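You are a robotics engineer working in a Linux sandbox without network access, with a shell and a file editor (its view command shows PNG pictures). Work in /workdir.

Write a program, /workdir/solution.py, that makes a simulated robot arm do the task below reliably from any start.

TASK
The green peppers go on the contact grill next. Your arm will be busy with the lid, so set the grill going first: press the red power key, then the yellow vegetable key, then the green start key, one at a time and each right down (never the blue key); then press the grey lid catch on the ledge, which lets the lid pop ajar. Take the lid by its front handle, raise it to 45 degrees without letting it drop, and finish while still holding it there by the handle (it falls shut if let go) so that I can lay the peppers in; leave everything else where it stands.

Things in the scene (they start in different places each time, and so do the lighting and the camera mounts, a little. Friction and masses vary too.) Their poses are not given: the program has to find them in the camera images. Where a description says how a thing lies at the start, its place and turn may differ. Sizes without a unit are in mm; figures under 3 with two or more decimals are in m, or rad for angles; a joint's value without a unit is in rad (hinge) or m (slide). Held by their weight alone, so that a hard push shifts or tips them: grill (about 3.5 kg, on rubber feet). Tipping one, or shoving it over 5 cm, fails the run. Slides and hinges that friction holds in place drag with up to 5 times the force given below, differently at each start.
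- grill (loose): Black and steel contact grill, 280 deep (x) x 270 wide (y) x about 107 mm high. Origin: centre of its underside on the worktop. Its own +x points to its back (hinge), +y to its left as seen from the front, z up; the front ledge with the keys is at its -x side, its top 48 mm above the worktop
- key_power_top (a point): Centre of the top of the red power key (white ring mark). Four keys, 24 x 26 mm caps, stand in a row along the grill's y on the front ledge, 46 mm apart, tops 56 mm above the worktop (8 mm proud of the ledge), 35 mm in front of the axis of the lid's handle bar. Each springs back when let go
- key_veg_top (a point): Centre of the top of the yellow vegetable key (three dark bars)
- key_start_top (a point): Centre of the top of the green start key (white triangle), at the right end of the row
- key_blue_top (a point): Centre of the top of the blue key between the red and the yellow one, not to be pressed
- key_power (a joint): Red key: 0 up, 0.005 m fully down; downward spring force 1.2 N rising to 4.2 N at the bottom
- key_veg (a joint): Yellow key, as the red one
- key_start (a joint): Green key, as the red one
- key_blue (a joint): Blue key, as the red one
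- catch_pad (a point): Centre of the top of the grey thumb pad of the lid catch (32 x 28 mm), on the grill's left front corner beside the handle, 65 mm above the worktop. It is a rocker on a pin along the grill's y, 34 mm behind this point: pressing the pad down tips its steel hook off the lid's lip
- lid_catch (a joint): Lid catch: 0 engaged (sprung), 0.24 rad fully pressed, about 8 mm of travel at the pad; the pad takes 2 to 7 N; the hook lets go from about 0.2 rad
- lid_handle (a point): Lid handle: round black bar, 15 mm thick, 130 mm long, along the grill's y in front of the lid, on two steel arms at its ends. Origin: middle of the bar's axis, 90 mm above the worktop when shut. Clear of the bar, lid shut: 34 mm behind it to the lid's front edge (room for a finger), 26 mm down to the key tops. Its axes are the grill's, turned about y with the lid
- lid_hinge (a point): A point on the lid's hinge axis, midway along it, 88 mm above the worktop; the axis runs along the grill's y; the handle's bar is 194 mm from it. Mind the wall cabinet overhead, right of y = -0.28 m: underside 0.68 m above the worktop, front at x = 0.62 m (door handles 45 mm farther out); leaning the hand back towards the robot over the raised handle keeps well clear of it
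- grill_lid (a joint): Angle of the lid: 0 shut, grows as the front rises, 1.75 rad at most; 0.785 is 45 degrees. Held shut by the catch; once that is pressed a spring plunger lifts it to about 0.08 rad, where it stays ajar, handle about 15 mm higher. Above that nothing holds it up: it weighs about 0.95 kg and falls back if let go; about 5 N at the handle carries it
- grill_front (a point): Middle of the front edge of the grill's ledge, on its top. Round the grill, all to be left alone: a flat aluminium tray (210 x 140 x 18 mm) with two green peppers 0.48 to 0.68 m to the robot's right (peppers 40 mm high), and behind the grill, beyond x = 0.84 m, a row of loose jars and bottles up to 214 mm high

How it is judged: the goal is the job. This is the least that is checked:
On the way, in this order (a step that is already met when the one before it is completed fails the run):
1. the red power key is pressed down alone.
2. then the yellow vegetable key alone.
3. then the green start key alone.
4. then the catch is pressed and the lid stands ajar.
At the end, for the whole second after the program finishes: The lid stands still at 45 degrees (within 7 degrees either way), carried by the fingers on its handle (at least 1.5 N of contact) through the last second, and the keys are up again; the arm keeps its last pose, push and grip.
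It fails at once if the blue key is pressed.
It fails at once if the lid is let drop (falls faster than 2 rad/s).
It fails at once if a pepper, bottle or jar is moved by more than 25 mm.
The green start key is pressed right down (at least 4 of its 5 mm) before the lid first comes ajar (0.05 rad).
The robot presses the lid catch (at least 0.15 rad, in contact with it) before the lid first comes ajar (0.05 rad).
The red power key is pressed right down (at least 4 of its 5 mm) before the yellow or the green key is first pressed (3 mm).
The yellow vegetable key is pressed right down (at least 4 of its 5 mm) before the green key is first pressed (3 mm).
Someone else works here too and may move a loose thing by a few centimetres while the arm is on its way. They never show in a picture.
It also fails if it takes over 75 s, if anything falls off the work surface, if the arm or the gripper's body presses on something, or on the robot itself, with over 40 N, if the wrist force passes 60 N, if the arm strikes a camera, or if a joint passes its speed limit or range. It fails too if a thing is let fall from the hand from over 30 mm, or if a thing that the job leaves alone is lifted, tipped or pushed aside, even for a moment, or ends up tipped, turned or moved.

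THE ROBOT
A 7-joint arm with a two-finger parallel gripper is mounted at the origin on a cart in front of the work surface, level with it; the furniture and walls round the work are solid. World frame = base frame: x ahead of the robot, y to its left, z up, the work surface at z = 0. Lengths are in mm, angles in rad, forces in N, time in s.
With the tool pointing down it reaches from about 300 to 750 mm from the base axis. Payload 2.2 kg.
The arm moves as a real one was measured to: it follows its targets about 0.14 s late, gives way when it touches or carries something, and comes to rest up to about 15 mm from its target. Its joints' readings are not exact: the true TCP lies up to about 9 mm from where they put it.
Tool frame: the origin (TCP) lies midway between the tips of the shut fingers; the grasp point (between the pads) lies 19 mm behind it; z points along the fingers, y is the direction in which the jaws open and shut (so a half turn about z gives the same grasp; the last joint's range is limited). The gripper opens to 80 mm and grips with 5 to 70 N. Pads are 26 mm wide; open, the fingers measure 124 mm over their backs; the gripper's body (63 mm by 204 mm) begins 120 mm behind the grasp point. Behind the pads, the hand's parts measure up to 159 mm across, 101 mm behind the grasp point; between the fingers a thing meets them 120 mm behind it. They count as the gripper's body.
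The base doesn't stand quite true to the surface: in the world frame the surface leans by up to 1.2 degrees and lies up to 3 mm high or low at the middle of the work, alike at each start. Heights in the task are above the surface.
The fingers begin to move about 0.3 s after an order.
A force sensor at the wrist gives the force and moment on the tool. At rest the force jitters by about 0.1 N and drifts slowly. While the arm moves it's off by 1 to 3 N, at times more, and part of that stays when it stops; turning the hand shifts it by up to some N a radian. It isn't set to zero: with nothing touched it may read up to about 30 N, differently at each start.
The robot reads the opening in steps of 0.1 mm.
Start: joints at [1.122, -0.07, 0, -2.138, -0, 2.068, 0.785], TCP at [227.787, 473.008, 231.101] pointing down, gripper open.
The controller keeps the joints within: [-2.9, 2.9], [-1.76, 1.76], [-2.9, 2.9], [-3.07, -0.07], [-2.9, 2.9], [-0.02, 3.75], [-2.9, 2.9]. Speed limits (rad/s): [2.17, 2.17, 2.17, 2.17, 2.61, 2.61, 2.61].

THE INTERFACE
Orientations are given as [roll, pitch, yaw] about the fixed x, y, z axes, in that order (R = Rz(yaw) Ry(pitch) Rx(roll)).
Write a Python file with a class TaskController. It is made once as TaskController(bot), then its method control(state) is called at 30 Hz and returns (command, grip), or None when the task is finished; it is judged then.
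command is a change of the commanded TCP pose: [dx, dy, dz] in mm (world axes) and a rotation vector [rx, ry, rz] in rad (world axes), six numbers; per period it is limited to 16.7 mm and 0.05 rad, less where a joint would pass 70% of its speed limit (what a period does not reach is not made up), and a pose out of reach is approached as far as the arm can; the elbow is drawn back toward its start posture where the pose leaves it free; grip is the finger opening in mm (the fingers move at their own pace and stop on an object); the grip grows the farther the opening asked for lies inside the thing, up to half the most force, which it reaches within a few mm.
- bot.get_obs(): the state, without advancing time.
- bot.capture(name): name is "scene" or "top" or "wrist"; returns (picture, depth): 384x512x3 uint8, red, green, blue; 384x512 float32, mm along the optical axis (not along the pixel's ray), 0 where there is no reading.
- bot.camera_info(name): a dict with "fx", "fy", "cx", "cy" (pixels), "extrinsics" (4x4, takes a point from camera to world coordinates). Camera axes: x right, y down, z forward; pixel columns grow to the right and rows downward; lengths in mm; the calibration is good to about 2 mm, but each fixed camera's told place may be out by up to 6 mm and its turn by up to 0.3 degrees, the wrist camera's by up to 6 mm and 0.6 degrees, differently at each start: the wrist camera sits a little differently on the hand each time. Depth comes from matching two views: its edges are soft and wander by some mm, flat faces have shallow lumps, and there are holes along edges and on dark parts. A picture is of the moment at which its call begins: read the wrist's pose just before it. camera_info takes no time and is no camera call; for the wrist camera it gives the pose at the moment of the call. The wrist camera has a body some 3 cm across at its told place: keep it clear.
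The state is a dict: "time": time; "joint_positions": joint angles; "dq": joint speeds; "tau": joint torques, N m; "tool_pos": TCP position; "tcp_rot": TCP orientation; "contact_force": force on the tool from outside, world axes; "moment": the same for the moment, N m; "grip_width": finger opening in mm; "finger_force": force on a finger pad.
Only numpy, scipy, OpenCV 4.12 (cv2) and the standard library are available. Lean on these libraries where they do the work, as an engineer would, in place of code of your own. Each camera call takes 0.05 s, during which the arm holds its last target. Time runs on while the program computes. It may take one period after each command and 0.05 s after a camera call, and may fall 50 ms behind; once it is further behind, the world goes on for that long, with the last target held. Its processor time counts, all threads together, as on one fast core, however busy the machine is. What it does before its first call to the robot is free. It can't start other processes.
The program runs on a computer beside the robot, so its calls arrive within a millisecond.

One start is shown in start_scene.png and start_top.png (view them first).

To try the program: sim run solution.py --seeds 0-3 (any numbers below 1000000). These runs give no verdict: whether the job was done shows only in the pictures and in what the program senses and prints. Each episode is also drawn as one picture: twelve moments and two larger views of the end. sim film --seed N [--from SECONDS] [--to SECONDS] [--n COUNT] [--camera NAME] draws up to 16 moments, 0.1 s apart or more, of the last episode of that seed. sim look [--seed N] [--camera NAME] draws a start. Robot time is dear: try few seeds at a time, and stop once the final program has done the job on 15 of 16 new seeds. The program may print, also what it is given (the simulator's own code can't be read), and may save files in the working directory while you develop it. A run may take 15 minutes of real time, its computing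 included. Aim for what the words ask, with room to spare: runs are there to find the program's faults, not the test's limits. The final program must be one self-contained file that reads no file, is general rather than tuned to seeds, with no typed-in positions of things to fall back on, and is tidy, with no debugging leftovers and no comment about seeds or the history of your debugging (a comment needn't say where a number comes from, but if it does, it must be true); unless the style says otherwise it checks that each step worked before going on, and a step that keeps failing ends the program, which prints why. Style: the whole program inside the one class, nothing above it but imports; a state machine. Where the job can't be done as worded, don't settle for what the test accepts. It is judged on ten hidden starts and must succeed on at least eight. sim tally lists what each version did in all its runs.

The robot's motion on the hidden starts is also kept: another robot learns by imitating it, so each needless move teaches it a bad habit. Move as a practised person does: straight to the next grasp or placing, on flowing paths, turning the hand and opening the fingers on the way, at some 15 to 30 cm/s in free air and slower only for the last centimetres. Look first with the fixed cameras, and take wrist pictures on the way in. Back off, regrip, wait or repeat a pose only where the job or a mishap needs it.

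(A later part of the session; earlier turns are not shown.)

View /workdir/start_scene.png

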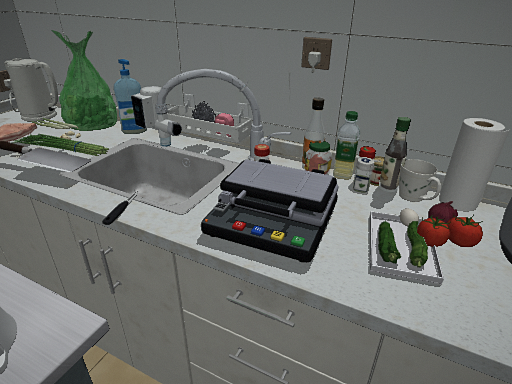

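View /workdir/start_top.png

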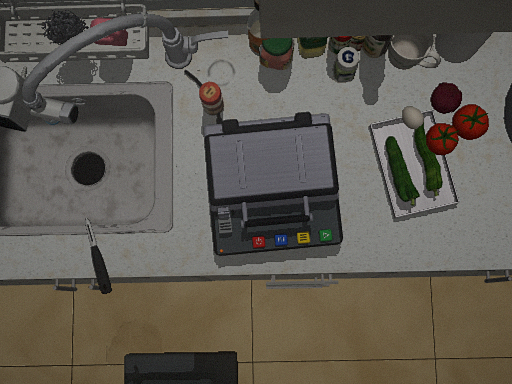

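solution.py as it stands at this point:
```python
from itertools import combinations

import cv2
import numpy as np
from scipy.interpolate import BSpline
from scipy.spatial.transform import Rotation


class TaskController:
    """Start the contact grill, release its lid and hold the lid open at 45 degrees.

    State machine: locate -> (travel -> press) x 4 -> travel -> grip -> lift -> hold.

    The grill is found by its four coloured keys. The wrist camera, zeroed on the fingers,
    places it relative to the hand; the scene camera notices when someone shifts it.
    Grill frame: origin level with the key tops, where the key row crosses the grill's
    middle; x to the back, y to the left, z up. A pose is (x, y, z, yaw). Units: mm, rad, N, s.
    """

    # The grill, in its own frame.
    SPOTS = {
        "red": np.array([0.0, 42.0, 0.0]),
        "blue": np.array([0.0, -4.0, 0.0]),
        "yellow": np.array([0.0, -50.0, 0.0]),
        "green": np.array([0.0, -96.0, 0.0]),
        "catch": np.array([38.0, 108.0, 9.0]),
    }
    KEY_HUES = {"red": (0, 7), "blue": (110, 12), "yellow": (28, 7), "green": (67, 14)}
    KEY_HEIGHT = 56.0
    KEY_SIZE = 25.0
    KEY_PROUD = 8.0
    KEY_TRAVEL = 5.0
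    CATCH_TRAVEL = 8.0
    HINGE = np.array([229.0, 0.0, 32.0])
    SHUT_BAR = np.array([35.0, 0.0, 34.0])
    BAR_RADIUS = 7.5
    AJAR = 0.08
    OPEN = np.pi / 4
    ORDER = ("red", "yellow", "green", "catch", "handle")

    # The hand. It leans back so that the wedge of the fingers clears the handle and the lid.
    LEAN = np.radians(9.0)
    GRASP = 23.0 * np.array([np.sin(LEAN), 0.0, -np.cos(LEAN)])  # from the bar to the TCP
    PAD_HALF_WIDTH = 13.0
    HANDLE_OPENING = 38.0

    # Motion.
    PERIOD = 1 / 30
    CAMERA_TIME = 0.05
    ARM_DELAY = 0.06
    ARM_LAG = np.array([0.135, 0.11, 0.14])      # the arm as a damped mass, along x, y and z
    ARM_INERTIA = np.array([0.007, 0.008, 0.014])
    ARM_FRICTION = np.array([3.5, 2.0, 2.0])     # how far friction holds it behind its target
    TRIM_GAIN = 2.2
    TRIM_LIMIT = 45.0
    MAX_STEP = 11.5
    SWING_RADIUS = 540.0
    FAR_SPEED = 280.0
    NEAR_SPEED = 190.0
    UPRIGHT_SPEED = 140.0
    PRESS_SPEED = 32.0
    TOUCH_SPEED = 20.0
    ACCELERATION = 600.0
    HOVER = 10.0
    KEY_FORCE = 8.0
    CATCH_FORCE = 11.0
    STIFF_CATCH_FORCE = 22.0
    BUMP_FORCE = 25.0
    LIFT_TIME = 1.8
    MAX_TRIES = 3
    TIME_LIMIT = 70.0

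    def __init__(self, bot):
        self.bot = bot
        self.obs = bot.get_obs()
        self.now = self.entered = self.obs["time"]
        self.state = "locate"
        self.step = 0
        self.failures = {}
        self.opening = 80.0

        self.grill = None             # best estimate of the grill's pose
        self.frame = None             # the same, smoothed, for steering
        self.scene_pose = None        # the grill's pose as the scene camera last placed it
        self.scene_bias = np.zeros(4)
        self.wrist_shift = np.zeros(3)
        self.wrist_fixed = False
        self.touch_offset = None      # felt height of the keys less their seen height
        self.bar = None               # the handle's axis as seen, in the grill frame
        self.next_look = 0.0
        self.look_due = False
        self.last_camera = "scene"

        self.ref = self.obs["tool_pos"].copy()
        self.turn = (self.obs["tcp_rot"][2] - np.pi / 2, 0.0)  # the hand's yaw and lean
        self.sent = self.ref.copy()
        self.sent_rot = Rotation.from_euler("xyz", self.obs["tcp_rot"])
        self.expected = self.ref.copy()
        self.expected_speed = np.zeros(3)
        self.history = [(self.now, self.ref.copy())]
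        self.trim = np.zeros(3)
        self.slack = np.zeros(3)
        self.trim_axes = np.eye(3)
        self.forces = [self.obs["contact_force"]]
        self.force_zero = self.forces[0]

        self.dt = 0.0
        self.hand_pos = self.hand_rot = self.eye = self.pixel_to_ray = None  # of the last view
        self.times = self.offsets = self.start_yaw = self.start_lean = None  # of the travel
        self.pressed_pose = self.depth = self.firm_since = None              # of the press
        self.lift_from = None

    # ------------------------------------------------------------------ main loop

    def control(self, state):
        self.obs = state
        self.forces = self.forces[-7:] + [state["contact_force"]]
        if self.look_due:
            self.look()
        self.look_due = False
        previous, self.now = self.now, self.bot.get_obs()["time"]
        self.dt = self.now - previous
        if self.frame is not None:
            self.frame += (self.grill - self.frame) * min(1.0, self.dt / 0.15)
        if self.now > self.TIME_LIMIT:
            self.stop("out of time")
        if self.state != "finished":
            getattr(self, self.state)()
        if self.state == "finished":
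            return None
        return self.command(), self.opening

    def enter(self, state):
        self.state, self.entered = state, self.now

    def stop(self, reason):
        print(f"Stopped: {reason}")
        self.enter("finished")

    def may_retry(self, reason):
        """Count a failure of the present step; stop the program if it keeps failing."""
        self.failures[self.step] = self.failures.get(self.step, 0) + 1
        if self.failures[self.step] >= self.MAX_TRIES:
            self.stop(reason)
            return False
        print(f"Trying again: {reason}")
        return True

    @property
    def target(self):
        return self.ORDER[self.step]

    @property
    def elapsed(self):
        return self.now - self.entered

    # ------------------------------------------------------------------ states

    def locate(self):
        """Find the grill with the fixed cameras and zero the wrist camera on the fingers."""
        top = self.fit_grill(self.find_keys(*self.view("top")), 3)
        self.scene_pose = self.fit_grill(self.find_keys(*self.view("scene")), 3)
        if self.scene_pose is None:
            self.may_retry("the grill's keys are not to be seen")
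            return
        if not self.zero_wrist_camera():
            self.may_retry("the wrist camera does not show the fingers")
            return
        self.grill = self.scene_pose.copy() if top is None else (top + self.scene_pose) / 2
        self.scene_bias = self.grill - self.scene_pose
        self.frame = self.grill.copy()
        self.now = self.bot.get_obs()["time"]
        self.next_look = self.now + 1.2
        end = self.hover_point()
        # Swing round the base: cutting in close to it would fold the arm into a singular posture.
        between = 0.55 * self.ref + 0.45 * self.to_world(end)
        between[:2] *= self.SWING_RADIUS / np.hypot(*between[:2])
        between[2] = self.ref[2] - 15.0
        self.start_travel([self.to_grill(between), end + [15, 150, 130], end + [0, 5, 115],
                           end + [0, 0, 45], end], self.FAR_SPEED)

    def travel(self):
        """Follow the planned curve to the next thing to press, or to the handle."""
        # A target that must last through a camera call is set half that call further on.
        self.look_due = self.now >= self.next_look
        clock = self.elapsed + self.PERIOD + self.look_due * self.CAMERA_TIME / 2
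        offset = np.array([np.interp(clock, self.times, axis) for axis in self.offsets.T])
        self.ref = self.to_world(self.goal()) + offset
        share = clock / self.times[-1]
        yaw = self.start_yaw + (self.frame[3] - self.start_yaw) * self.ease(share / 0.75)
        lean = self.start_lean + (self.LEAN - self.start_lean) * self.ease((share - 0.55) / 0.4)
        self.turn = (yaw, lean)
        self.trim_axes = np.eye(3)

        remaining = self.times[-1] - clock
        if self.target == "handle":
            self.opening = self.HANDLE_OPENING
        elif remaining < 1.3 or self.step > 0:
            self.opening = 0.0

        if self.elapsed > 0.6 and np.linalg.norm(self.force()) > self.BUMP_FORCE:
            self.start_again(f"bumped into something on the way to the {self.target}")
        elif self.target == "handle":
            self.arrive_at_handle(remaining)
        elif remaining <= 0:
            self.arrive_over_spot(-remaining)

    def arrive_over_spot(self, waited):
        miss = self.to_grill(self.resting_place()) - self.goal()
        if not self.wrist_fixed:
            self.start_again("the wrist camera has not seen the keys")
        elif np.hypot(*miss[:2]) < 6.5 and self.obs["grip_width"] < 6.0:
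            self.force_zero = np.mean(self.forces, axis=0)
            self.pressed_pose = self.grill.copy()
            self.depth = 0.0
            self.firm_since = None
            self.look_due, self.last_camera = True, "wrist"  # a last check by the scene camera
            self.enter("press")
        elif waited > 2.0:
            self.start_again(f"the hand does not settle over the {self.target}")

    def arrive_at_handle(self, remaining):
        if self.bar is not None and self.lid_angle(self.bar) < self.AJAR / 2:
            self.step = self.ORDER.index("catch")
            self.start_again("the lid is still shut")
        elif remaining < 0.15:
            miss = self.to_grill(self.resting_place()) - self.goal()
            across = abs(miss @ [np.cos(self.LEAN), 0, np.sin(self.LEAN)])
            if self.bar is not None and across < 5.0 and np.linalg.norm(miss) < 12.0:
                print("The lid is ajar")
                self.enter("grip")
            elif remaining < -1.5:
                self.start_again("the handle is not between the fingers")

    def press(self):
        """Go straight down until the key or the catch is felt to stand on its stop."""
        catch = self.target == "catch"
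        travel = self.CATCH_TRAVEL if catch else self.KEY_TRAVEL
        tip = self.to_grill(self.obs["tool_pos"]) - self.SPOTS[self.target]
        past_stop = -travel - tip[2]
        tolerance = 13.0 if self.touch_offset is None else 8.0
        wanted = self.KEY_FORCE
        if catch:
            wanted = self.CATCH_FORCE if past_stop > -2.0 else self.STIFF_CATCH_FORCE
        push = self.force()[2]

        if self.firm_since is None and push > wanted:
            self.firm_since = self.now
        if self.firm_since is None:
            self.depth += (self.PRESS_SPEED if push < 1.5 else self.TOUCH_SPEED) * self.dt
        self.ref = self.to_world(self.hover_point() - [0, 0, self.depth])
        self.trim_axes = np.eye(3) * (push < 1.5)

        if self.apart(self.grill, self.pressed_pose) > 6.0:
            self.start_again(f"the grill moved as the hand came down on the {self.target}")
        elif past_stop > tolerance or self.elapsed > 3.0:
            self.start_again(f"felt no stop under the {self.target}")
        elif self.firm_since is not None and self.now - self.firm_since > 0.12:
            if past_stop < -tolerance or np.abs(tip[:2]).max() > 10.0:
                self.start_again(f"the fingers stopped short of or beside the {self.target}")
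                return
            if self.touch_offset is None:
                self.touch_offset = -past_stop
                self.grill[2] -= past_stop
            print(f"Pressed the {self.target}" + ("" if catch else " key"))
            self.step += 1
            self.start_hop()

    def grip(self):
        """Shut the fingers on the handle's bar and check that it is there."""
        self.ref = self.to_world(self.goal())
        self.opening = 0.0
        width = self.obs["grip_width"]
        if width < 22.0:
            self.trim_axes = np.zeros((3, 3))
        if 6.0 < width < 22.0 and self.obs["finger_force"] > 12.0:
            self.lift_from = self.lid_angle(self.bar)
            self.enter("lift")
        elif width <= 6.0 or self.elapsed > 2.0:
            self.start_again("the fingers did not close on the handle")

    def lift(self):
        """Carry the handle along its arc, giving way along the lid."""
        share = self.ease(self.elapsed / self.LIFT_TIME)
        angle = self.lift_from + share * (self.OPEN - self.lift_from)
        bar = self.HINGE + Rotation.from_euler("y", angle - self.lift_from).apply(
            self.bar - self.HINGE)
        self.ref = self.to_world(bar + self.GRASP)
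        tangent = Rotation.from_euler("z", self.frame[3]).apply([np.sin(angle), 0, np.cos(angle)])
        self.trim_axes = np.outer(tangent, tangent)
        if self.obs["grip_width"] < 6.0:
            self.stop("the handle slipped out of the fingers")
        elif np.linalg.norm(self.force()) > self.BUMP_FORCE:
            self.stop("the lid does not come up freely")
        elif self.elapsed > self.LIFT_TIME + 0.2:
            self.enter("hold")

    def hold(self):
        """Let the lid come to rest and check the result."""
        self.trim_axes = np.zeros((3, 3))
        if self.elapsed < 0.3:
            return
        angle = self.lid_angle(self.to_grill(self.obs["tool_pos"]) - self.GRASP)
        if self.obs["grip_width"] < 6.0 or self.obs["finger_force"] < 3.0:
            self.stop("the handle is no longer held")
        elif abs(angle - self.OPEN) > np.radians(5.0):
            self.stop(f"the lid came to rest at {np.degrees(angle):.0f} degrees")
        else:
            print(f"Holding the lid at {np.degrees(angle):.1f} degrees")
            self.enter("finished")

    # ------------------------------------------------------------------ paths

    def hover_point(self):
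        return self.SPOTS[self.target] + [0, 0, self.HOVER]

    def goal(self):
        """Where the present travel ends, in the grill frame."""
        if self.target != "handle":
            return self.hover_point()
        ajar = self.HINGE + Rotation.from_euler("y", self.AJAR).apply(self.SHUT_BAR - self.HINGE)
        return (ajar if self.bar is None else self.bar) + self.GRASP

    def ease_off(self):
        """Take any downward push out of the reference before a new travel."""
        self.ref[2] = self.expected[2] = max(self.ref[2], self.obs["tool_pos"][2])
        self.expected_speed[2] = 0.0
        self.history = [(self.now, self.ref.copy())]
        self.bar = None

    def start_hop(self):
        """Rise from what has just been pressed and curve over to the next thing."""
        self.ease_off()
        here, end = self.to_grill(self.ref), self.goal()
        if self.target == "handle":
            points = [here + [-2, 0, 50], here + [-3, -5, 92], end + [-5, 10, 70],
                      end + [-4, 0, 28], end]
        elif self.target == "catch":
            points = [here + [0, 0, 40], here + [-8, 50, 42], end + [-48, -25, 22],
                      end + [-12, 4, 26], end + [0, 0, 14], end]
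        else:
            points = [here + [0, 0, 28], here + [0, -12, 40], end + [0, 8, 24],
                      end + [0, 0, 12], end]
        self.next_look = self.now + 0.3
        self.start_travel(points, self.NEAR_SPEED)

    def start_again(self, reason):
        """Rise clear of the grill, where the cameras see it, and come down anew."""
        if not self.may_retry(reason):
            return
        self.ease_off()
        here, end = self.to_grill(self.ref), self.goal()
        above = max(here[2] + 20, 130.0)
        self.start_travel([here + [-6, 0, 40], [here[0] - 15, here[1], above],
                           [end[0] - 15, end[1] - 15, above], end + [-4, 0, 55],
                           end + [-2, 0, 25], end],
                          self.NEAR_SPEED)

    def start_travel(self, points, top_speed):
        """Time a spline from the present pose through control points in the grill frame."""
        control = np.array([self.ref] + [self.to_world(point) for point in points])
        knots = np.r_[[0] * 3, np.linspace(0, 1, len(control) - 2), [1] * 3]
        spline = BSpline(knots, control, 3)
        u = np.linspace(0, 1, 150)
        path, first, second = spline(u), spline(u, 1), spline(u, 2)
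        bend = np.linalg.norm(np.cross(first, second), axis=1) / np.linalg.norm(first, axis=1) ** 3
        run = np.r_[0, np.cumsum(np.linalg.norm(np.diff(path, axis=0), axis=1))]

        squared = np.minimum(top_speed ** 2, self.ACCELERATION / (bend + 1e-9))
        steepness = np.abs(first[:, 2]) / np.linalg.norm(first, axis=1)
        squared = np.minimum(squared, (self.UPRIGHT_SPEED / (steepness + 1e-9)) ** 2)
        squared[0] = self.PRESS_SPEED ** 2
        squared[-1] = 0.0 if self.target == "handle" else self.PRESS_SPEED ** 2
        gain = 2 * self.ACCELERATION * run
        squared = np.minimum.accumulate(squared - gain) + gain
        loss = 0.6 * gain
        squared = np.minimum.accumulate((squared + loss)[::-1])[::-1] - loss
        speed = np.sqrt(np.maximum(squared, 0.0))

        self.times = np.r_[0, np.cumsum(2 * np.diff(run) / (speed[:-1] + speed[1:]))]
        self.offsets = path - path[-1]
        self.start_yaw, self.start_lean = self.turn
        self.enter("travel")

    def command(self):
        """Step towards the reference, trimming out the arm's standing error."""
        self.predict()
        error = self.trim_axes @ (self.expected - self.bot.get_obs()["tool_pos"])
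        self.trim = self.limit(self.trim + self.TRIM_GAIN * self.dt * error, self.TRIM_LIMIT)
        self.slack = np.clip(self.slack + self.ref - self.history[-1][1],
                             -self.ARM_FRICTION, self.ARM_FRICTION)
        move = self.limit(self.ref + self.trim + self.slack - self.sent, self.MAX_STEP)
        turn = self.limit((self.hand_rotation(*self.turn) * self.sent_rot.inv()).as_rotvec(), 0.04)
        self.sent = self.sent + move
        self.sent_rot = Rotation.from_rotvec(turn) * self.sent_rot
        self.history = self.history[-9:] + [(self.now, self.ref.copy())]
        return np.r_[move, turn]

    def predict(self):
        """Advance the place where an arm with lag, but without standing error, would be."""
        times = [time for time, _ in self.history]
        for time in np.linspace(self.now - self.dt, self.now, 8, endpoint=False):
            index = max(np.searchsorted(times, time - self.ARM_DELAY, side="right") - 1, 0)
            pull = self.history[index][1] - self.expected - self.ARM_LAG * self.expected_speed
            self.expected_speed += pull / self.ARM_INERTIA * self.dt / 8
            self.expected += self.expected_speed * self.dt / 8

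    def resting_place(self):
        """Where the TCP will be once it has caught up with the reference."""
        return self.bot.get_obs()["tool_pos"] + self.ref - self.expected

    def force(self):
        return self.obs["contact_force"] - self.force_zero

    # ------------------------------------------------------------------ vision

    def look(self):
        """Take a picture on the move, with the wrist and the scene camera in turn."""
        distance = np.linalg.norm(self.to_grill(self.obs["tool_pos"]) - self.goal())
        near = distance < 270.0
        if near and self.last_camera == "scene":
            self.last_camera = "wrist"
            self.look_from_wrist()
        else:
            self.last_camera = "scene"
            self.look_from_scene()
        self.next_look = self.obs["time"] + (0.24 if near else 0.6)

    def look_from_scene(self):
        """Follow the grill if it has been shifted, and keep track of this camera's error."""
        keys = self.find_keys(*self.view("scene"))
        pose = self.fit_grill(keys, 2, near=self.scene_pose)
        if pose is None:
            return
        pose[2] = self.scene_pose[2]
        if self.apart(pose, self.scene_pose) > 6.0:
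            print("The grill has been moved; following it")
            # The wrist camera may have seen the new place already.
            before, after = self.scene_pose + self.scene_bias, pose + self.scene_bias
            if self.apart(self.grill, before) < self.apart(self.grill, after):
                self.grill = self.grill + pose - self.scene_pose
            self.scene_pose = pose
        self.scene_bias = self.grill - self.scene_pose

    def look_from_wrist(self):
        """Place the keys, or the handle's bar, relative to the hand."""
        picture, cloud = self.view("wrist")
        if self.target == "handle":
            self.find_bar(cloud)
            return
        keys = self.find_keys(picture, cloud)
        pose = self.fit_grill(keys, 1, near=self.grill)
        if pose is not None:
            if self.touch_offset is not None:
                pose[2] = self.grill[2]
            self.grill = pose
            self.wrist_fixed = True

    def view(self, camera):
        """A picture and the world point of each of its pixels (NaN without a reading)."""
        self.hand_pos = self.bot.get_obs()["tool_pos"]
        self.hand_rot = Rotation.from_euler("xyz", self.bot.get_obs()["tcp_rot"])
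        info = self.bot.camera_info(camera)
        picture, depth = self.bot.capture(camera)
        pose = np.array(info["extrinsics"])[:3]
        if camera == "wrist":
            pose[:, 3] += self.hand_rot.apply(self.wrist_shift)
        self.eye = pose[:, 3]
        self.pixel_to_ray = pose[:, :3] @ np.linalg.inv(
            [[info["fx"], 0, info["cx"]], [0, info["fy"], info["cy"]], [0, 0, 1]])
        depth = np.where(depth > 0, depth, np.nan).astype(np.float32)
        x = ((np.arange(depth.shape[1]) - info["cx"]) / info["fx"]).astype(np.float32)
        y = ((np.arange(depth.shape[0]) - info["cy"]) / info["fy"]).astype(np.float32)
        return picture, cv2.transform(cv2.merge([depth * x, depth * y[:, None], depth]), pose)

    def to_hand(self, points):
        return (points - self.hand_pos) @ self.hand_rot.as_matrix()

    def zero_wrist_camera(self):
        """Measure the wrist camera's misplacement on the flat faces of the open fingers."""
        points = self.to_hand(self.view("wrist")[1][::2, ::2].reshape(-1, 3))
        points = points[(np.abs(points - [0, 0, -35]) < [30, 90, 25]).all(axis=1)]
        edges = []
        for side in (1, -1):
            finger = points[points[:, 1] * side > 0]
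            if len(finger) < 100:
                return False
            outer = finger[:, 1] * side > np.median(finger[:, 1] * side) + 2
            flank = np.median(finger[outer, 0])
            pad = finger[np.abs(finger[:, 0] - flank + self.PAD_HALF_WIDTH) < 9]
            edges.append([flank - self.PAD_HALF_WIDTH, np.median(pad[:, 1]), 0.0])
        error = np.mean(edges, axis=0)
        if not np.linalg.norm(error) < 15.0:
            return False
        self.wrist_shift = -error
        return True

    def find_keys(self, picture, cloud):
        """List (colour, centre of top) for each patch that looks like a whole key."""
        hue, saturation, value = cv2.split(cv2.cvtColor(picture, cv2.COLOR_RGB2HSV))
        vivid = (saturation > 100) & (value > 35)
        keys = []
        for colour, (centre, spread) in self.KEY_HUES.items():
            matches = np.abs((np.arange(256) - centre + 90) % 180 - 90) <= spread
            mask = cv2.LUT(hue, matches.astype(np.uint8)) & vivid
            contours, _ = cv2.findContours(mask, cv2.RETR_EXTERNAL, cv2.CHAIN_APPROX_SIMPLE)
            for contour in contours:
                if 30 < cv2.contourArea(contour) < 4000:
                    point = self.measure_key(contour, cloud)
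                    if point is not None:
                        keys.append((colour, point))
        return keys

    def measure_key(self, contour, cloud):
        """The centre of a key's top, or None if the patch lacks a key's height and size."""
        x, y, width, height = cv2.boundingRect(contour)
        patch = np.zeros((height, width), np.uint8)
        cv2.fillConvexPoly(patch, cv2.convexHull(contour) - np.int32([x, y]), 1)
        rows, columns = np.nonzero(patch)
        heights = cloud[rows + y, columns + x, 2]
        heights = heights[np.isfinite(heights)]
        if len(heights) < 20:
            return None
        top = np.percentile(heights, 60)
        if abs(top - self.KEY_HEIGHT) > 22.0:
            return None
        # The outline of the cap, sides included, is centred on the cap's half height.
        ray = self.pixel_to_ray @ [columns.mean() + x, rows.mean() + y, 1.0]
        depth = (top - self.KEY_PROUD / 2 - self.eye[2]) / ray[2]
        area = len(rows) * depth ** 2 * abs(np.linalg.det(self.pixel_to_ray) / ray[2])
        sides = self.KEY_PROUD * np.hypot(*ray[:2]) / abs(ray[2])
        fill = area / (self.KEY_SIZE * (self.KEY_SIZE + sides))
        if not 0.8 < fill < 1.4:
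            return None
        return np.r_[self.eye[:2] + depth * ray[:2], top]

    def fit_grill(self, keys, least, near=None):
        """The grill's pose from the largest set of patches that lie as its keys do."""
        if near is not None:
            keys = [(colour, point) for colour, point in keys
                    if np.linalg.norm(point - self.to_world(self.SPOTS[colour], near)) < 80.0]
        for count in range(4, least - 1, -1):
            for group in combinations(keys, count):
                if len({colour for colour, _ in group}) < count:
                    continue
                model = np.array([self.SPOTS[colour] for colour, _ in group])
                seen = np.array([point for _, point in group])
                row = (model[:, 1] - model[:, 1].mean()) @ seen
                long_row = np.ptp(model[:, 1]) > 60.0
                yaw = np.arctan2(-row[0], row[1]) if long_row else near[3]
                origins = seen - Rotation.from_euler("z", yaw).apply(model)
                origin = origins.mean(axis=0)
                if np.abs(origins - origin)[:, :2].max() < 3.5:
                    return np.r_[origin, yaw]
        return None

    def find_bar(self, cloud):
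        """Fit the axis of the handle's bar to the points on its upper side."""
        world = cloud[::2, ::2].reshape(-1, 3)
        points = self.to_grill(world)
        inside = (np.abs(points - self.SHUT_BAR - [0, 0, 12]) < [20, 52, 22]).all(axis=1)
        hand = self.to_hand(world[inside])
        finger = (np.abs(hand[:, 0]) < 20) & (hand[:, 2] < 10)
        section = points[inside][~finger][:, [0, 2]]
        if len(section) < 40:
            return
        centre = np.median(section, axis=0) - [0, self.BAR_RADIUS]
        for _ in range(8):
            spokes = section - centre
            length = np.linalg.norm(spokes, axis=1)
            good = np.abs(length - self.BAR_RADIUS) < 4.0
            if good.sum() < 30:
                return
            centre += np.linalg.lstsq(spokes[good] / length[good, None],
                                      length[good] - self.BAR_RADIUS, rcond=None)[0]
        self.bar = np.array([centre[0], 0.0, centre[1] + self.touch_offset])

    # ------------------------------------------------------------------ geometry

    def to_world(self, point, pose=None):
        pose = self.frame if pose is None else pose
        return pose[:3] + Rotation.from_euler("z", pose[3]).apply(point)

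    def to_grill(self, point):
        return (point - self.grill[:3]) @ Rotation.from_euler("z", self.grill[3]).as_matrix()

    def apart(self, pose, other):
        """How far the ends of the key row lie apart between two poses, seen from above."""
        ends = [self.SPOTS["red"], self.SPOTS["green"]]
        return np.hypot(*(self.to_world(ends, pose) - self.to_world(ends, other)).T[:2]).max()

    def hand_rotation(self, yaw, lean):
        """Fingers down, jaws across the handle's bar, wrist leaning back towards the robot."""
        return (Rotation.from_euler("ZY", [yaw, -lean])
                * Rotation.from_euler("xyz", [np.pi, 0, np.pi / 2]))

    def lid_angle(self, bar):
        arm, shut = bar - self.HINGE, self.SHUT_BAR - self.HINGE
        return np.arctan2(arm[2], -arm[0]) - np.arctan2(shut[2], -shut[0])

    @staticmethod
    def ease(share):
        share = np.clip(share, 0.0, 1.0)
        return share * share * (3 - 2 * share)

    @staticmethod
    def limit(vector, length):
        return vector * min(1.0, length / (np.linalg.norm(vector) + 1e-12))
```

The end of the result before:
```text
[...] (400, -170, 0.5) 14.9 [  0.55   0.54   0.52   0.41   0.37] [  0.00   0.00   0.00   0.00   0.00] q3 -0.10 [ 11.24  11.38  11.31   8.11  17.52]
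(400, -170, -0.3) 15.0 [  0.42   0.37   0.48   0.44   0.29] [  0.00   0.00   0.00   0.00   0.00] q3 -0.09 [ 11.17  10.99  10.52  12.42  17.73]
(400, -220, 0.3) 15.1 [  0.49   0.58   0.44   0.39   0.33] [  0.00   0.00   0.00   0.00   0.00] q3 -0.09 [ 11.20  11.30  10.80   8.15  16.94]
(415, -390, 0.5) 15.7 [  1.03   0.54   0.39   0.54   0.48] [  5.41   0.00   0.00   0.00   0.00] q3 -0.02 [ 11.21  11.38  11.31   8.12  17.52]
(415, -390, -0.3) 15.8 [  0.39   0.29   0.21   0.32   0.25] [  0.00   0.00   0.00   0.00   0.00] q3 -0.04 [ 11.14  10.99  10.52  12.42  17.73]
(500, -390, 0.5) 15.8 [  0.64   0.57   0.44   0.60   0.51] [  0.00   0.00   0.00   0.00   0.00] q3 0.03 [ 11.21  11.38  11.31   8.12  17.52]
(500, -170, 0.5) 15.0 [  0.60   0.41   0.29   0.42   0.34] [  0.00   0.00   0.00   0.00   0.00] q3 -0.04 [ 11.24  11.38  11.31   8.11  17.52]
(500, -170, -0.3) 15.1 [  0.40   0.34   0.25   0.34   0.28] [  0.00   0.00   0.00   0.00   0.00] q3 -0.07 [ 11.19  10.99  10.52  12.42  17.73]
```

```bash
cd /workdir; sed -n 1,345p solution.py; awk 'length>100' solution.py
```

```text
from itertools import combinations

import cv2
import numpy as np
from scipy.interpolate import BSpline
from scipy.spatial.transform import Rotation


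class TaskController:
    """Start the contact grill, release its lid and hold the lid open at 45 degrees.

    State machine: locate -> (travel -> press) x 4 -> travel -> grip -> lift -> hold.

    The grill is found by its four coloured keys. The wrist camera, zeroed on the fingers,
    places it relative to the hand; the scene camera notices when someone shifts it.
    Grill frame: origin level with the key tops, where the key row crosses the grill's
    middle; x to the back, y to the left, z up. A pose is (x, y, z, yaw). Units: mm, rad, N, s.
    """

    # The grill, in its own frame.
    SPOTS = {
        "red": np.array([0.0, 42.0, 0.0]),
        "blue": np.array([0.0, -4.0, 0.0]),
        "yellow": np.array([0.0, -50.0, 0.0]),
        "green": np.array([0.0, -96.0, 0.0]),
        "catch": np.array([38.0, 108.0, 9.0]),
    }
    KEY_HUES = {"red": (0, 7), "blue": (110, 12), "yellow": (28, 7), "green": (67, 14)}
    KEY_HEIGHT = 56.0
    KEY_SIZE = 25.0
    KEY_PROUD = 8.0
    KEY_TRAVEL = 5.0
    CATCH_TRAVEL = 8.0
    HINGE = np.array([229.0, 0.0, 32.0])
    SHUT_BAR = np.array([35.0, 0.0, 34.0])
    BAR_RADIUS = 7.5
    AJAR = 0.08
    OPEN = np.pi / 4
    ORDER = ("red", "yellow", "green", "catch", "handle")

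    # The hand. It leans back so that the wedge of the fingers clears the handle and the lid.
    LEAN = np.radians(9.0)
    GRASP = 23.0 * np.array([np.sin(LEAN), 0.0, -np.cos(LEAN)])  # from the bar to the TCP
    PAD_HALF_WIDTH = 13.0
    HANDLE_OPENING = 38.0

    # Motion.
    PERIOD = 1 / 30
    CAMERA_TIME = 0.05
    ARM_DELAY = 0.06
    ARM_LAG = np.array([0.135, 0.11, 0.14])      # the arm as a damped mass, along x, y and z
    ARM_INERTIA = np.array([0.007, 0.008, 0.014])
    ARM_FRICTION = np.array([3.5, 2.0, 2.0])     # how far friction holds it behind its target
    TRIM_GAIN = 2.2
    TRIM_LIMIT = 45.0
    MAX_STEP = 11.5
    SWING_RADIUS = 540.0
    FAR_SPEED = 280.0
    NEAR_SPEED = 190.0
    UPRIGHT_SPEED = 140.0
    PRESS_SPEED = 32.0
    TOUCH_SPEED = 20.0
    ACCELERATION = 600.0
    HOVER = 10.0
    KEY_FORCE = 8.0
    CATCH_FORCE = 11.0
    STIFF_CATCH_FORCE = 22.0
    BUMP_FORCE = 25.0
    LIFT_TIME = 1.8
    MAX_TRIES = 3
    TIME_LIMIT = 70.0

    def __init__(self, bot):
        self.bot = bot
        self.obs = bot.get_obs()
        self.now = self.entered = self.obs["time"]
        self.state = "locate"
        self.step = 0
        self.failures = {}
        self.opening = 80.0

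        self.grill = None             # best estimate of the grill's pose
        self.frame = None             # the same, smoothed, for steering
        self.scene_pose = None        # the grill's pose as the scene camera last placed it
        self.scene_bias = np.zeros(4)
        self.wrist_shift = np.zeros(3)
        self.wrist_fixed = False
        self.touch_offset = None      # felt height of the keys less their seen height
        self.bar = None               # the handle's axis as seen, in the grill frame
        self.next_look = 0.0
        self.look_due = False
        self.last_camera = "scene"

        self.ref = self.obs["tool_pos"].copy()
        self.turn = (self.obs["tcp_rot"][2] - np.pi / 2, 0.0)  # the hand's yaw and lean
        self.sent = self.ref.copy()
        self.sent_rot = Rotation.from_euler("xyz", self.obs["tcp_rot"])
        self.expected = self.ref.copy()
        self.expected_speed = np.zeros(3)
        self.history = [(self.now, self.ref.copy())]
        self.trim = np.zeros(3)
        self.slack = np.zeros(3)
        self.trim_axes = np.eye(3)
        self.forces = [self.obs["contact_force"]]
        self.force_zero = self.forces[0]

        self.dt = 0.0
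        self.hand_pos = self.hand_rot = self.eye = self.pixel_to_ray = None  # of the last view
        self.times = self.offsets = self.start_yaw = self.start_lean = None  # of the travel
        self.pressed_pose = self.depth = self.firm_since = None              # of the press
        self.lift_from = None

    # ------------------------------------------------------------------ main loop

    def control(self, state):
        self.obs = state
        self.forces = self.forces[-7:] + [state["contact_force"]]
        if self.look_due:
            self.look()
        self.look_due = False
        previous, self.now = self.now, self.bot.get_obs()["time"]
        self.dt = self.now - previous
        if self.frame is not None:
            self.frame += (self.grill - self.frame) * min(1.0, self.dt / 0.15)
        if self.now > self.TIME_LIMIT:
            self.stop("out of time")
        if self.state != "finished":
            getattr(self, self.state)()
        if self.state == "finished":
            return None
        return self.command(), self.opening

    def enter(self, state):
        self.state, self.entered = state, self.now

    def stop(self, reason):
        print(f"Stopped: {reason}")
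        self.enter("finished")

    def may_retry(self, reason):
        """Count a failure of the present step; stop the program if it keeps failing."""
        self.failures[self.step] = self.failures.get(self.step, 0) + 1
        if self.failures[self.step] >= self.MAX_TRIES:
            self.stop(reason)
            return False
        print(f"Trying again: {reason}")
        return True

    @property
    def target(self):
        return self.ORDER[self.step]

    @property
    def elapsed(self):
        return self.now - self.entered

    # ------------------------------------------------------------------ states

    def locate(self):
        """Find the grill with the fixed cameras and zero the wrist camera on the fingers."""
        top = self.fit_grill(self.find_keys(*self.view("top")), 3)
        self.scene_pose = self.fit_grill(self.find_keys(*self.view("scene")), 3)
        if self.scene_pose is None:
            self.may_retry("the grill's keys are not to be seen")
            return
        if not self.zero_wrist_camera():
            self.may_retry("the wrist camera does not show the fingers")
            return
        self.grill = self.scene_pose.copy() if top is None else (top + self.scene_pose) / 2
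        self.scene_bias = self.grill - self.scene_pose
        self.frame = self.grill.copy()
        self.now = self.bot.get_obs()["time"]
        self.next_look = self.now + 1.2
        end = self.hover_point()
        # Swing round the base: cutting in close to it would fold the arm into a singular posture.
        between = 0.55 * self.ref + 0.45 * self.to_world(end)
        between[:2] *= self.SWING_RADIUS / np.hypot(*between[:2])
        between[2] = self.ref[2] - 15.0
        self.start_travel([self.to_grill(between), end + [15, 150, 130], end + [0, 5, 115],
                           end + [0, 0, 45], end], self.FAR_SPEED)

    def travel(self):
        """Follow the planned curve to the next thing to press, or to the handle."""
        # A target that must last through a camera call is set half that call further on.
        self.look_due = self.now >= self.next_look
        clock = self.elapsed + self.PERIOD + self.look_due * self.CAMERA_TIME / 2
        offset = np.array([np.interp(clock, self.times, axis) for axis in self.offsets.T])
        self.ref = self.to_world(self.goal()) + offset
        share = clock / self.times[-1]
        yaw = self.start_yaw + (self.frame[3] - self.start_yaw) * self.ease(share / 0.75)
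        lean = self.start_lean + (self.LEAN - self.start_lean) * self.ease((share - 0.55) / 0.4)
        self.turn = (yaw, lean)
        self.trim_axes = np.eye(3)

        remaining = self.times[-1] - clock
        if self.target == "handle":
            self.opening = self.HANDLE_OPENING
        elif remaining < 1.3 or self.step > 0:
            self.opening = 0.0

        if self.elapsed > 0.6 and np.linalg.norm(self.force()) > self.BUMP_FORCE:
            self.start_again(f"bumped into something on the way to the {self.target}")
        elif self.target == "handle":
            self.arrive_at_handle(remaining)
        elif remaining <= 0:
            self.arrive_over_spot(-remaining)

    def arrive_over_spot(self, waited):
        miss = self.to_grill(self.resting_place()) - self.goal()
        if not self.wrist_fixed:
            self.start_again("the wrist camera has not seen the keys")
        elif np.hypot(*miss[:2]) < 6.5 and self.obs["grip_width"] < 6.0:
            self.force_zero = np.mean(self.forces, axis=0)
            self.pressed_pose = self.grill.copy()
            self.depth = 0.0
            self.firm_since = None
            self.look_due, self.last_camera = True, "wrist"  # a last check by the scene camera
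            self.enter("press")
        elif waited > 2.0:
            self.start_again(f"the hand does not settle over the {self.target}")

    def arrive_at_handle(self, remaining):
        if self.bar is not None and self.lid_angle(self.bar) < self.AJAR / 2:
            self.step = self.ORDER.index("catch")
            self.start_again("the lid is still shut")
        elif remaining < 0.15:
            miss = self.to_grill(self.resting_place()) - self.goal()
            across = abs(miss @ [np.cos(self.LEAN), 0, np.sin(self.LEAN)])
            if self.bar is not None and across < 5.0 and np.linalg.norm(miss) < 12.0:
                print("The lid is ajar")
                self.enter("grip")
            elif remaining < -1.5:
                self.start_again("the handle is not between the fingers")

    def press(self):
        """Go straight down until the key or the catch is felt to stand on its stop."""
        catch = self.target == "catch"
        travel = self.CATCH_TRAVEL if catch else self.KEY_TRAVEL
        tip = self.to_grill(self.obs["tool_pos"]) - self.SPOTS[self.target]
        past_stop = -travel - tip[2]
        tolerance = 13.0 if self.touch_offset is None else 8.0
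        wanted = self.KEY_FORCE
        if catch:
            wanted = self.CATCH_FORCE if past_stop > -2.0 else self.STIFF_CATCH_FORCE
        push = self.force()[2]

        if self.firm_since is None and push > wanted:
            self.firm_since = self.now
        if self.firm_since is None:
            self.depth += (self.PRESS_SPEED if push < 1.5 else self.TOUCH_SPEED) * self.dt
        self.ref = self.to_world(self.hover_point() - [0, 0, self.depth])
        self.trim_axes = np.eye(3) * (push < 1.5)

        if self.apart(self.grill, self.pressed_pose) > 6.0:
            self.start_again(f"the grill moved as the hand came down on the {self.target}")
        elif past_stop > tolerance or self.elapsed > 3.0:
            self.start_again(f"felt no stop under the {self.target}")
        elif self.firm_since is not None and self.now - self.firm_since > 0.12:
            if past_stop < -tolerance or np.abs(tip[:2]).max() > 10.0:
                self.start_again(f"the fingers stopped short of or beside the {self.target}")
                return
            if self.touch_offset is None:
                self.touch_offset = -past_stop
                self.grill[2] -= past_stop
            print(f"Pressed the {self.target}" + ("" if catch else " key"))
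            self.step += 1
            self.start_hop()

    def grip(self):
        """Shut the fingers on the handle's bar and check that it is there."""
        self.ref = self.to_world(self.goal())
        self.opening = 0.0
        width = self.obs["grip_width"]
        if width < 22.0:
            self.trim_axes = np.zeros((3, 3))
        if 6.0 < width < 22.0 and self.obs["finger_force"] > 12.0:
            self.lift_from = self.lid_angle(self.bar)
            self.enter("lift")
        elif width <= 6.0 or self.elapsed > 2.0:
            self.start_again("the fingers did not close on the handle")

    def lift(self):
        """Carry the handle along its arc, giving way along the lid."""
        share = self.ease(self.elapsed / self.LIFT_TIME)
        angle = self.lift_from + share * (self.OPEN - self.lift_from)
        bar = self.HINGE + Rotation.from_euler("y", angle - self.lift_from).apply(
            self.bar - self.HINGE)
        self.ref = self.to_world(bar + self.GRASP)
        tangent = Rotation.from_euler("z", self.frame[3]).apply([np.sin(angle), 0, np.cos(angle)])
        self.trim_axes = np.outer(tangent, tangent)
        if self.obs["grip_width"] < 6.0:
            self.stop("the handle slipped out of the fingers")
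        elif np.linalg.norm(self.force()) > self.BUMP_FORCE:
            self.stop("the lid does not come up freely")
        elif self.elapsed > self.LIFT_TIME + 0.2:
            self.enter("hold")

    def hold(self):
        """Let the lid come to rest and check the result."""
        self.trim_axes = np.zeros((3, 3))
        if self.elapsed < 0.3:
            return
        angle = self.lid_angle(self.to_grill(self.obs["tool_pos"]) - self.GRASP)
        if self.obs["grip_width"] < 6.0 or self.obs["finger_force"] < 3.0:
            self.stop("the handle is no longer held")
        elif abs(angle - self.OPEN) > np.radians(5.0):
            self.stop(f"the lid came to rest at {np.degrees(angle):.0f} degrees")
        else:
            print(f"Holding the lid at {np.degrees(angle):.1f} degrees")
            self.enter("finished")

    # ------------------------------------------------------------------ paths

    def hover_point(self):
        return self.SPOTS[self.target] + [0, 0, self.HOVER]

    def goal(self):
        """Where the present travel ends, in the grill frame."""
        if self.target != "handle":
            return self.hover_point()
        ajar = self.HINGE + Rotation.from_euler("y", self.AJAR).apply(self.SHUT_BAR - self.HINGE)
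        return (ajar if self.bar is None else self.bar) + self.GRASP

    def ease_off(self):
        """Take any downward push out of the reference before a new travel."""
        self.ref[2] = self.expected[2] = max(self.ref[2], self.obs["tool_pos"][2])
        self.expected_speed[2] = 0.0
        self.history = [(self.now, self.ref.copy())]
        self.bar = None

    def start_hop(self):
        """Rise from what has just been pressed and curve over to the next thing."""
        self.ease_off()
        here, end = self.to_grill(self.ref), self.goal()
        if self.target == "handle":
            points = [here + [-2, 0, 50], here + [-3, -5, 92], end + [-5, 10, 70],
                      end + [-4, 0, 28], end]
        elif self.target == "catch":
            points = [here + [0, 0, 40], here + [-8, 50, 42], end + [-48, -25, 22],
                      end + [-12, 4, 26], end + [0, 0, 14], end]
        else:
            points = [here + [0, 0, 28], here + [0, -12, 40], end + [0, 8, 24],
                      end + [0, 0, 12], end]
        self.next_look = self.now + 0.3
        self.start_travel(points, self.NEAR_SPEED)
```

```bash
cd /workdir; python3 - <<'E'
s=open('solution.py').read()
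def rep(a,b):
    global s
    assert s.count(a)==1,(s.count(a),a); s=s.replace(a,b)
rep('''self.look_due, self.last_camera = True, "wrist"  # a last check by the scene camera''','''self.look_due = True  # a last check that the grill has not been moved''')
rep('''if near and self.last_camera == "scene":''','''if near and self.state == "travel" and self.last_camera == "scene":''')
rep('''        self.trim = np.zeros(3)
        self.slack = np.zeros(3)
        self.trim_axes = np.eye(3)
''','''        self.trim = np.zeros(3)       # integrated tracking error
        self.trim_axes = np.eye(3)    # projects that error on the directions free of contact
        self.slack = np.zeros(3)      # lead given to the target against friction
''')
open('solution.py','w').write(s)
E
sim run solution.py --seeds 100-107 | grep -v -e drawn -e printed | tr -s ' ' | sed 's/(forces.*limit)//' | tr '\n' '|' | sed 's/|seed/\nseed/g'
```

```text
seed 100: ran (19.55 s)| peaks : {'wrist_N': 15.66, 'joint_speed': 0.28}| Pressed the red key| Pressed the yellow key| Pressed the green key| Pressed the catch| The lid is ajar| Holding the lid at 45.0 degrees
seed 101: ran (19.25 s)| peaks : {'wrist_N': 16.51, 'joint_speed': 0.31}| Pressed the red key| Pressed the yellow key| Pressed the green key| Pressed the catch| The lid is ajar| Holding the lid at 44.8 degrees
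seed 102: ran (18.58 s)| peaks : {'wrist_N': 17.26, 'joint_speed': 0.3}| Pressed the red key| Pressed the yellow key| Pressed the green key| Pressed the catch| The lid is ajar| Holding the lid at 45.1 degrees
seed 103: ran (18.48 s)| peaks : {'wrist_N': 17.0, 'joint_speed': 0.3}| Pressed the red key| Pressed the yellow key| Pressed the green key| Pressed the catch| The lid is ajar| Holding the lid at 45.1 degrees
seed 104: ran (19.33 s)| peaks : {'wrist_N': 15.98, 'joint_speed': 0.29}| Pressed the red key| Pressed the yellow key| Pressed the green key| Pressed the catch| The lid is ajar| Holding the lid at 44.9 degrees
seed 105: ran (18.85 s)| peaks : {'wrist_N': 15.94, 'joint_speed': 0.31}| Pressed the red key| Pressed the yellow key| Pressed the green key| Pressed the catch| The lid is ajar| Holding the lid at 44.9 degrees
seed 106: ran (18.78 s)| peaks : {'wrist_N': 17.1, 'joint_speed': 0.28}| Pressed the red key| Pressed the yellow key| Pressed the green key| Pressed the catch| The lid is ajar| Holding the lid at 45.1 degrees
seed 107: ran (18.12 s)| peaks : {'wrist_N': 17.51, 'joint_speed': 0.32}| Pressed the red key| Pressed the yellow key| Pressed the green key| Pressed the catch| The lid is ajar| Holding the lid at 45.1 degrees|8 run|
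```

```bash
cd /workdir; sim run solution.py --seeds 108-115 | grep -v -e drawn -e printed | tr -s ' ' | sed 's/(forces.*limit)//' | tr '\n' '|' | sed 's/|seed/\nseed/g'; echo; sim tally; python3 - <<'E'
import cv2,glob,numpy as np
ims=[cv2.resize(cv2.imread(glob.glob(f'pics/film_*_{s}.png')[0])[675:],None,fx=.4,fy=.4,interpolation=cv2.INTER_AREA) for s in range(100,116)]
cv2.imwrite('a.png',np.vstack([np.hstack(ims[i:i+4]) for i in range(0,16,4)]))
E
sim film --seed 110 --from 3.5 --to 17 --n 16 --camera scene
```

View /workdir/a.png

```text
seed 108: ran (18.4 s)| peaks : {'wrist_N': 16.11, 'joint_speed': 0.33}| Pressed the red key| Pressed the yellow key| Pressed the green key| Pressed the catch| The lid is ajar| Holding the lid at 44.7 degrees
seed 109: ran (18.85 s)| peaks : {'wrist_N': 16.91, 'joint_speed': 0.3}| Pressed the red key| Pressed the yellow key| Pressed the green key| Pressed the catch| The lid is ajar| Holding the lid at 45.0 degrees
seed 110: ran (18.9 s)| peaks : {'wrist_N': 16.36, 'joint_speed': 0.3}| Pressed the red key| Pressed the yellow key| Pressed the green key| Pressed the catch| The lid is ajar| Holding the lid at 45.1 degrees
seed 111: ran (18.8 s)| peaks : {'wrist_N': 14.96, 'joint_speed': 0.37}| Pressed the red key| Pressed the yellow key| Pressed the green key| Pressed the catch| The lid is ajar| Holding the lid at 45.1 degrees
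seed 112: ran (18.32 s)| peaks : {'wrist_N': 16.62, 'joint_speed': 0.34}| Pressed the red key| Pressed the yellow key| Pressed the green key| Pressed the catch| The lid is ajar| Holding the lid at 44.8 degrees
seed 113: ran (18.73 s)| peaks : {'wrist_N': 16.05, 'joint_speed': 0.34}| Pressed the red key| Pressed the yellow key| Pressed the green key| Pressed the catch| The lid is ajar| Holding the lid at 44.9 degrees
seed 114: ran (19.15 s)| peaks : {'wrist_N': 14.45, 'joint_speed': 0.39}| Pressed the red key| Pressed the yellow key| Pressed the green key| Pressed the catch| The lid is ajar| Holding the lid at 44.8 degrees
seed 115: ran (18.37 s)| peaks : {'wrist_N': 16.2, 'joint_speed': 0.34}| Pressed the red key| Pressed the yellow key| Pressed the green key| Pressed the catch| The lid is ajar| Holding the lid at 44.8 degrees|8 run|
version 1, cap.py: 1 runs, on seeds 0; peak wrist force 0 N, highest fall 0 mm, largest shift of a thing to be left alone 0 mm
version 2, cap.py: 5 runs, on seeds 1-5; peak wrist force 0 N, highest fall 0 mm, largest shift of a thing to be left alone 0 mm
version 3, ex.py: 1 runs, on seeds 4; peak wrist force 2 N, highest fall 0 mm, largest shift of a thing to be left alone 0 mm
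version 4, dev.py: 1 runs, on seeds 0; peak wrist force 40 N, highest fall 0 mm, largest shift of a thing to be left alone 0 mm
version 5, dev.py: 1 runs, on seeds 3; peak wrist force 14 N, highest fall 0 mm, largest shift of a thing to be left alone 0 mm
version 6, dev.py: 1 runs, on seeds 3; peak wrist force 14 N, highest fall 0 mm, largest shift of a thing to be left alone 0 mm
version 7, dev.py: 9 runs, on seeds 0-2,4-9; peak wrist force 18 N, highest fall 0 mm, largest shift of a thing to be left alone 0 mm
version 8, dev.py: 1 runs, on seeds 1; peak wrist force 15 N, highest fall 0 mm, largest shift of a thing to be left alone 0 mm
version 9, dev.py: 1 runs, on seeds 8; peak wrist force 18 N, highest fall 0 mm, largest shift of a thing to be left alone 0 mm
version 10, solution.py as it stands: 16 runs, on seeds 100-115; peak wrist force 18 N, highest fall 0 mm, largest shift of a thing to be left alone 0 mm
picture: /workdir/pics/part_1_110.png
```

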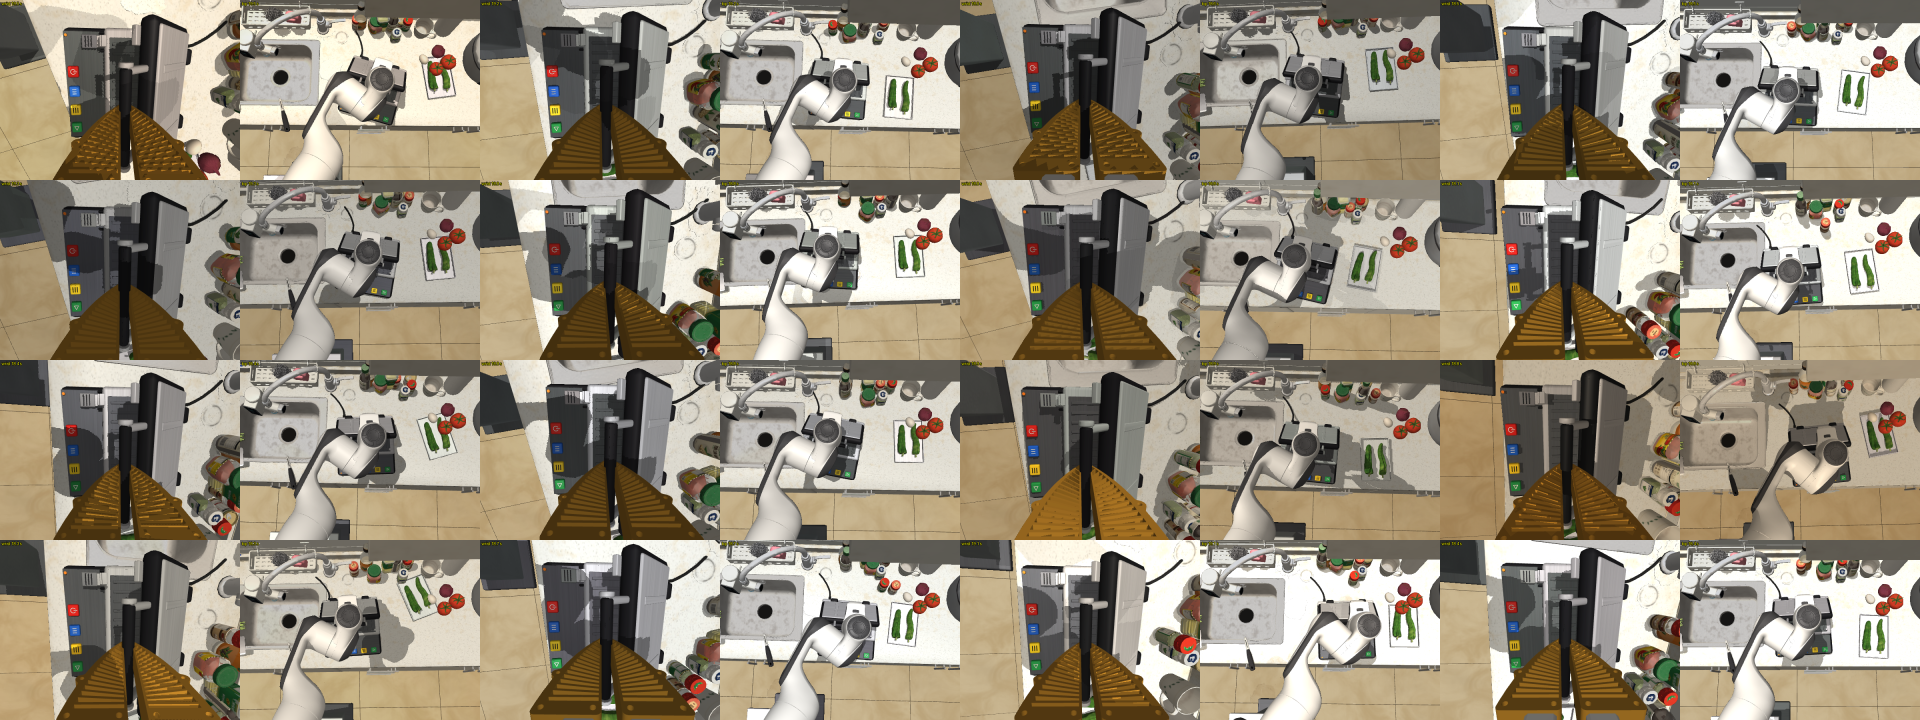

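View /workdir/pics/part_1_110.png

```bash
cd /workdir; mkdir -p scratch; for f in *; do case $f in solution.py|start_*.png|pics|scratch) ;; *) mv $f scratch/;; esac; done; ls; sim tally | tail -1
```

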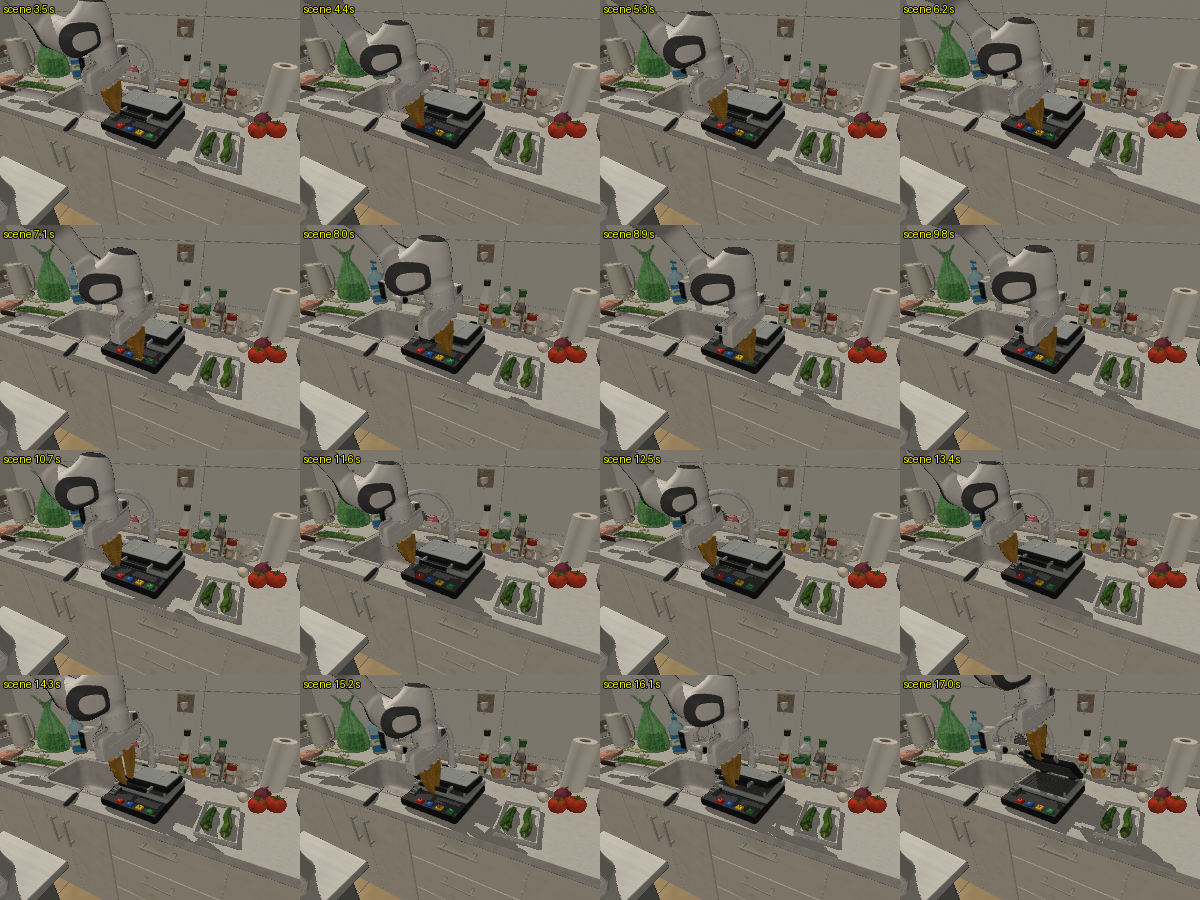

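```text
pics
scratch
solution.py
start_scene.png
start_top.png
version 10, solution.py as it stands: 16 runs, on seeds 100-115; peak wrist force 18 N, highest fall 0 mm, largest shift of a thing to be left alone 0 mm
```

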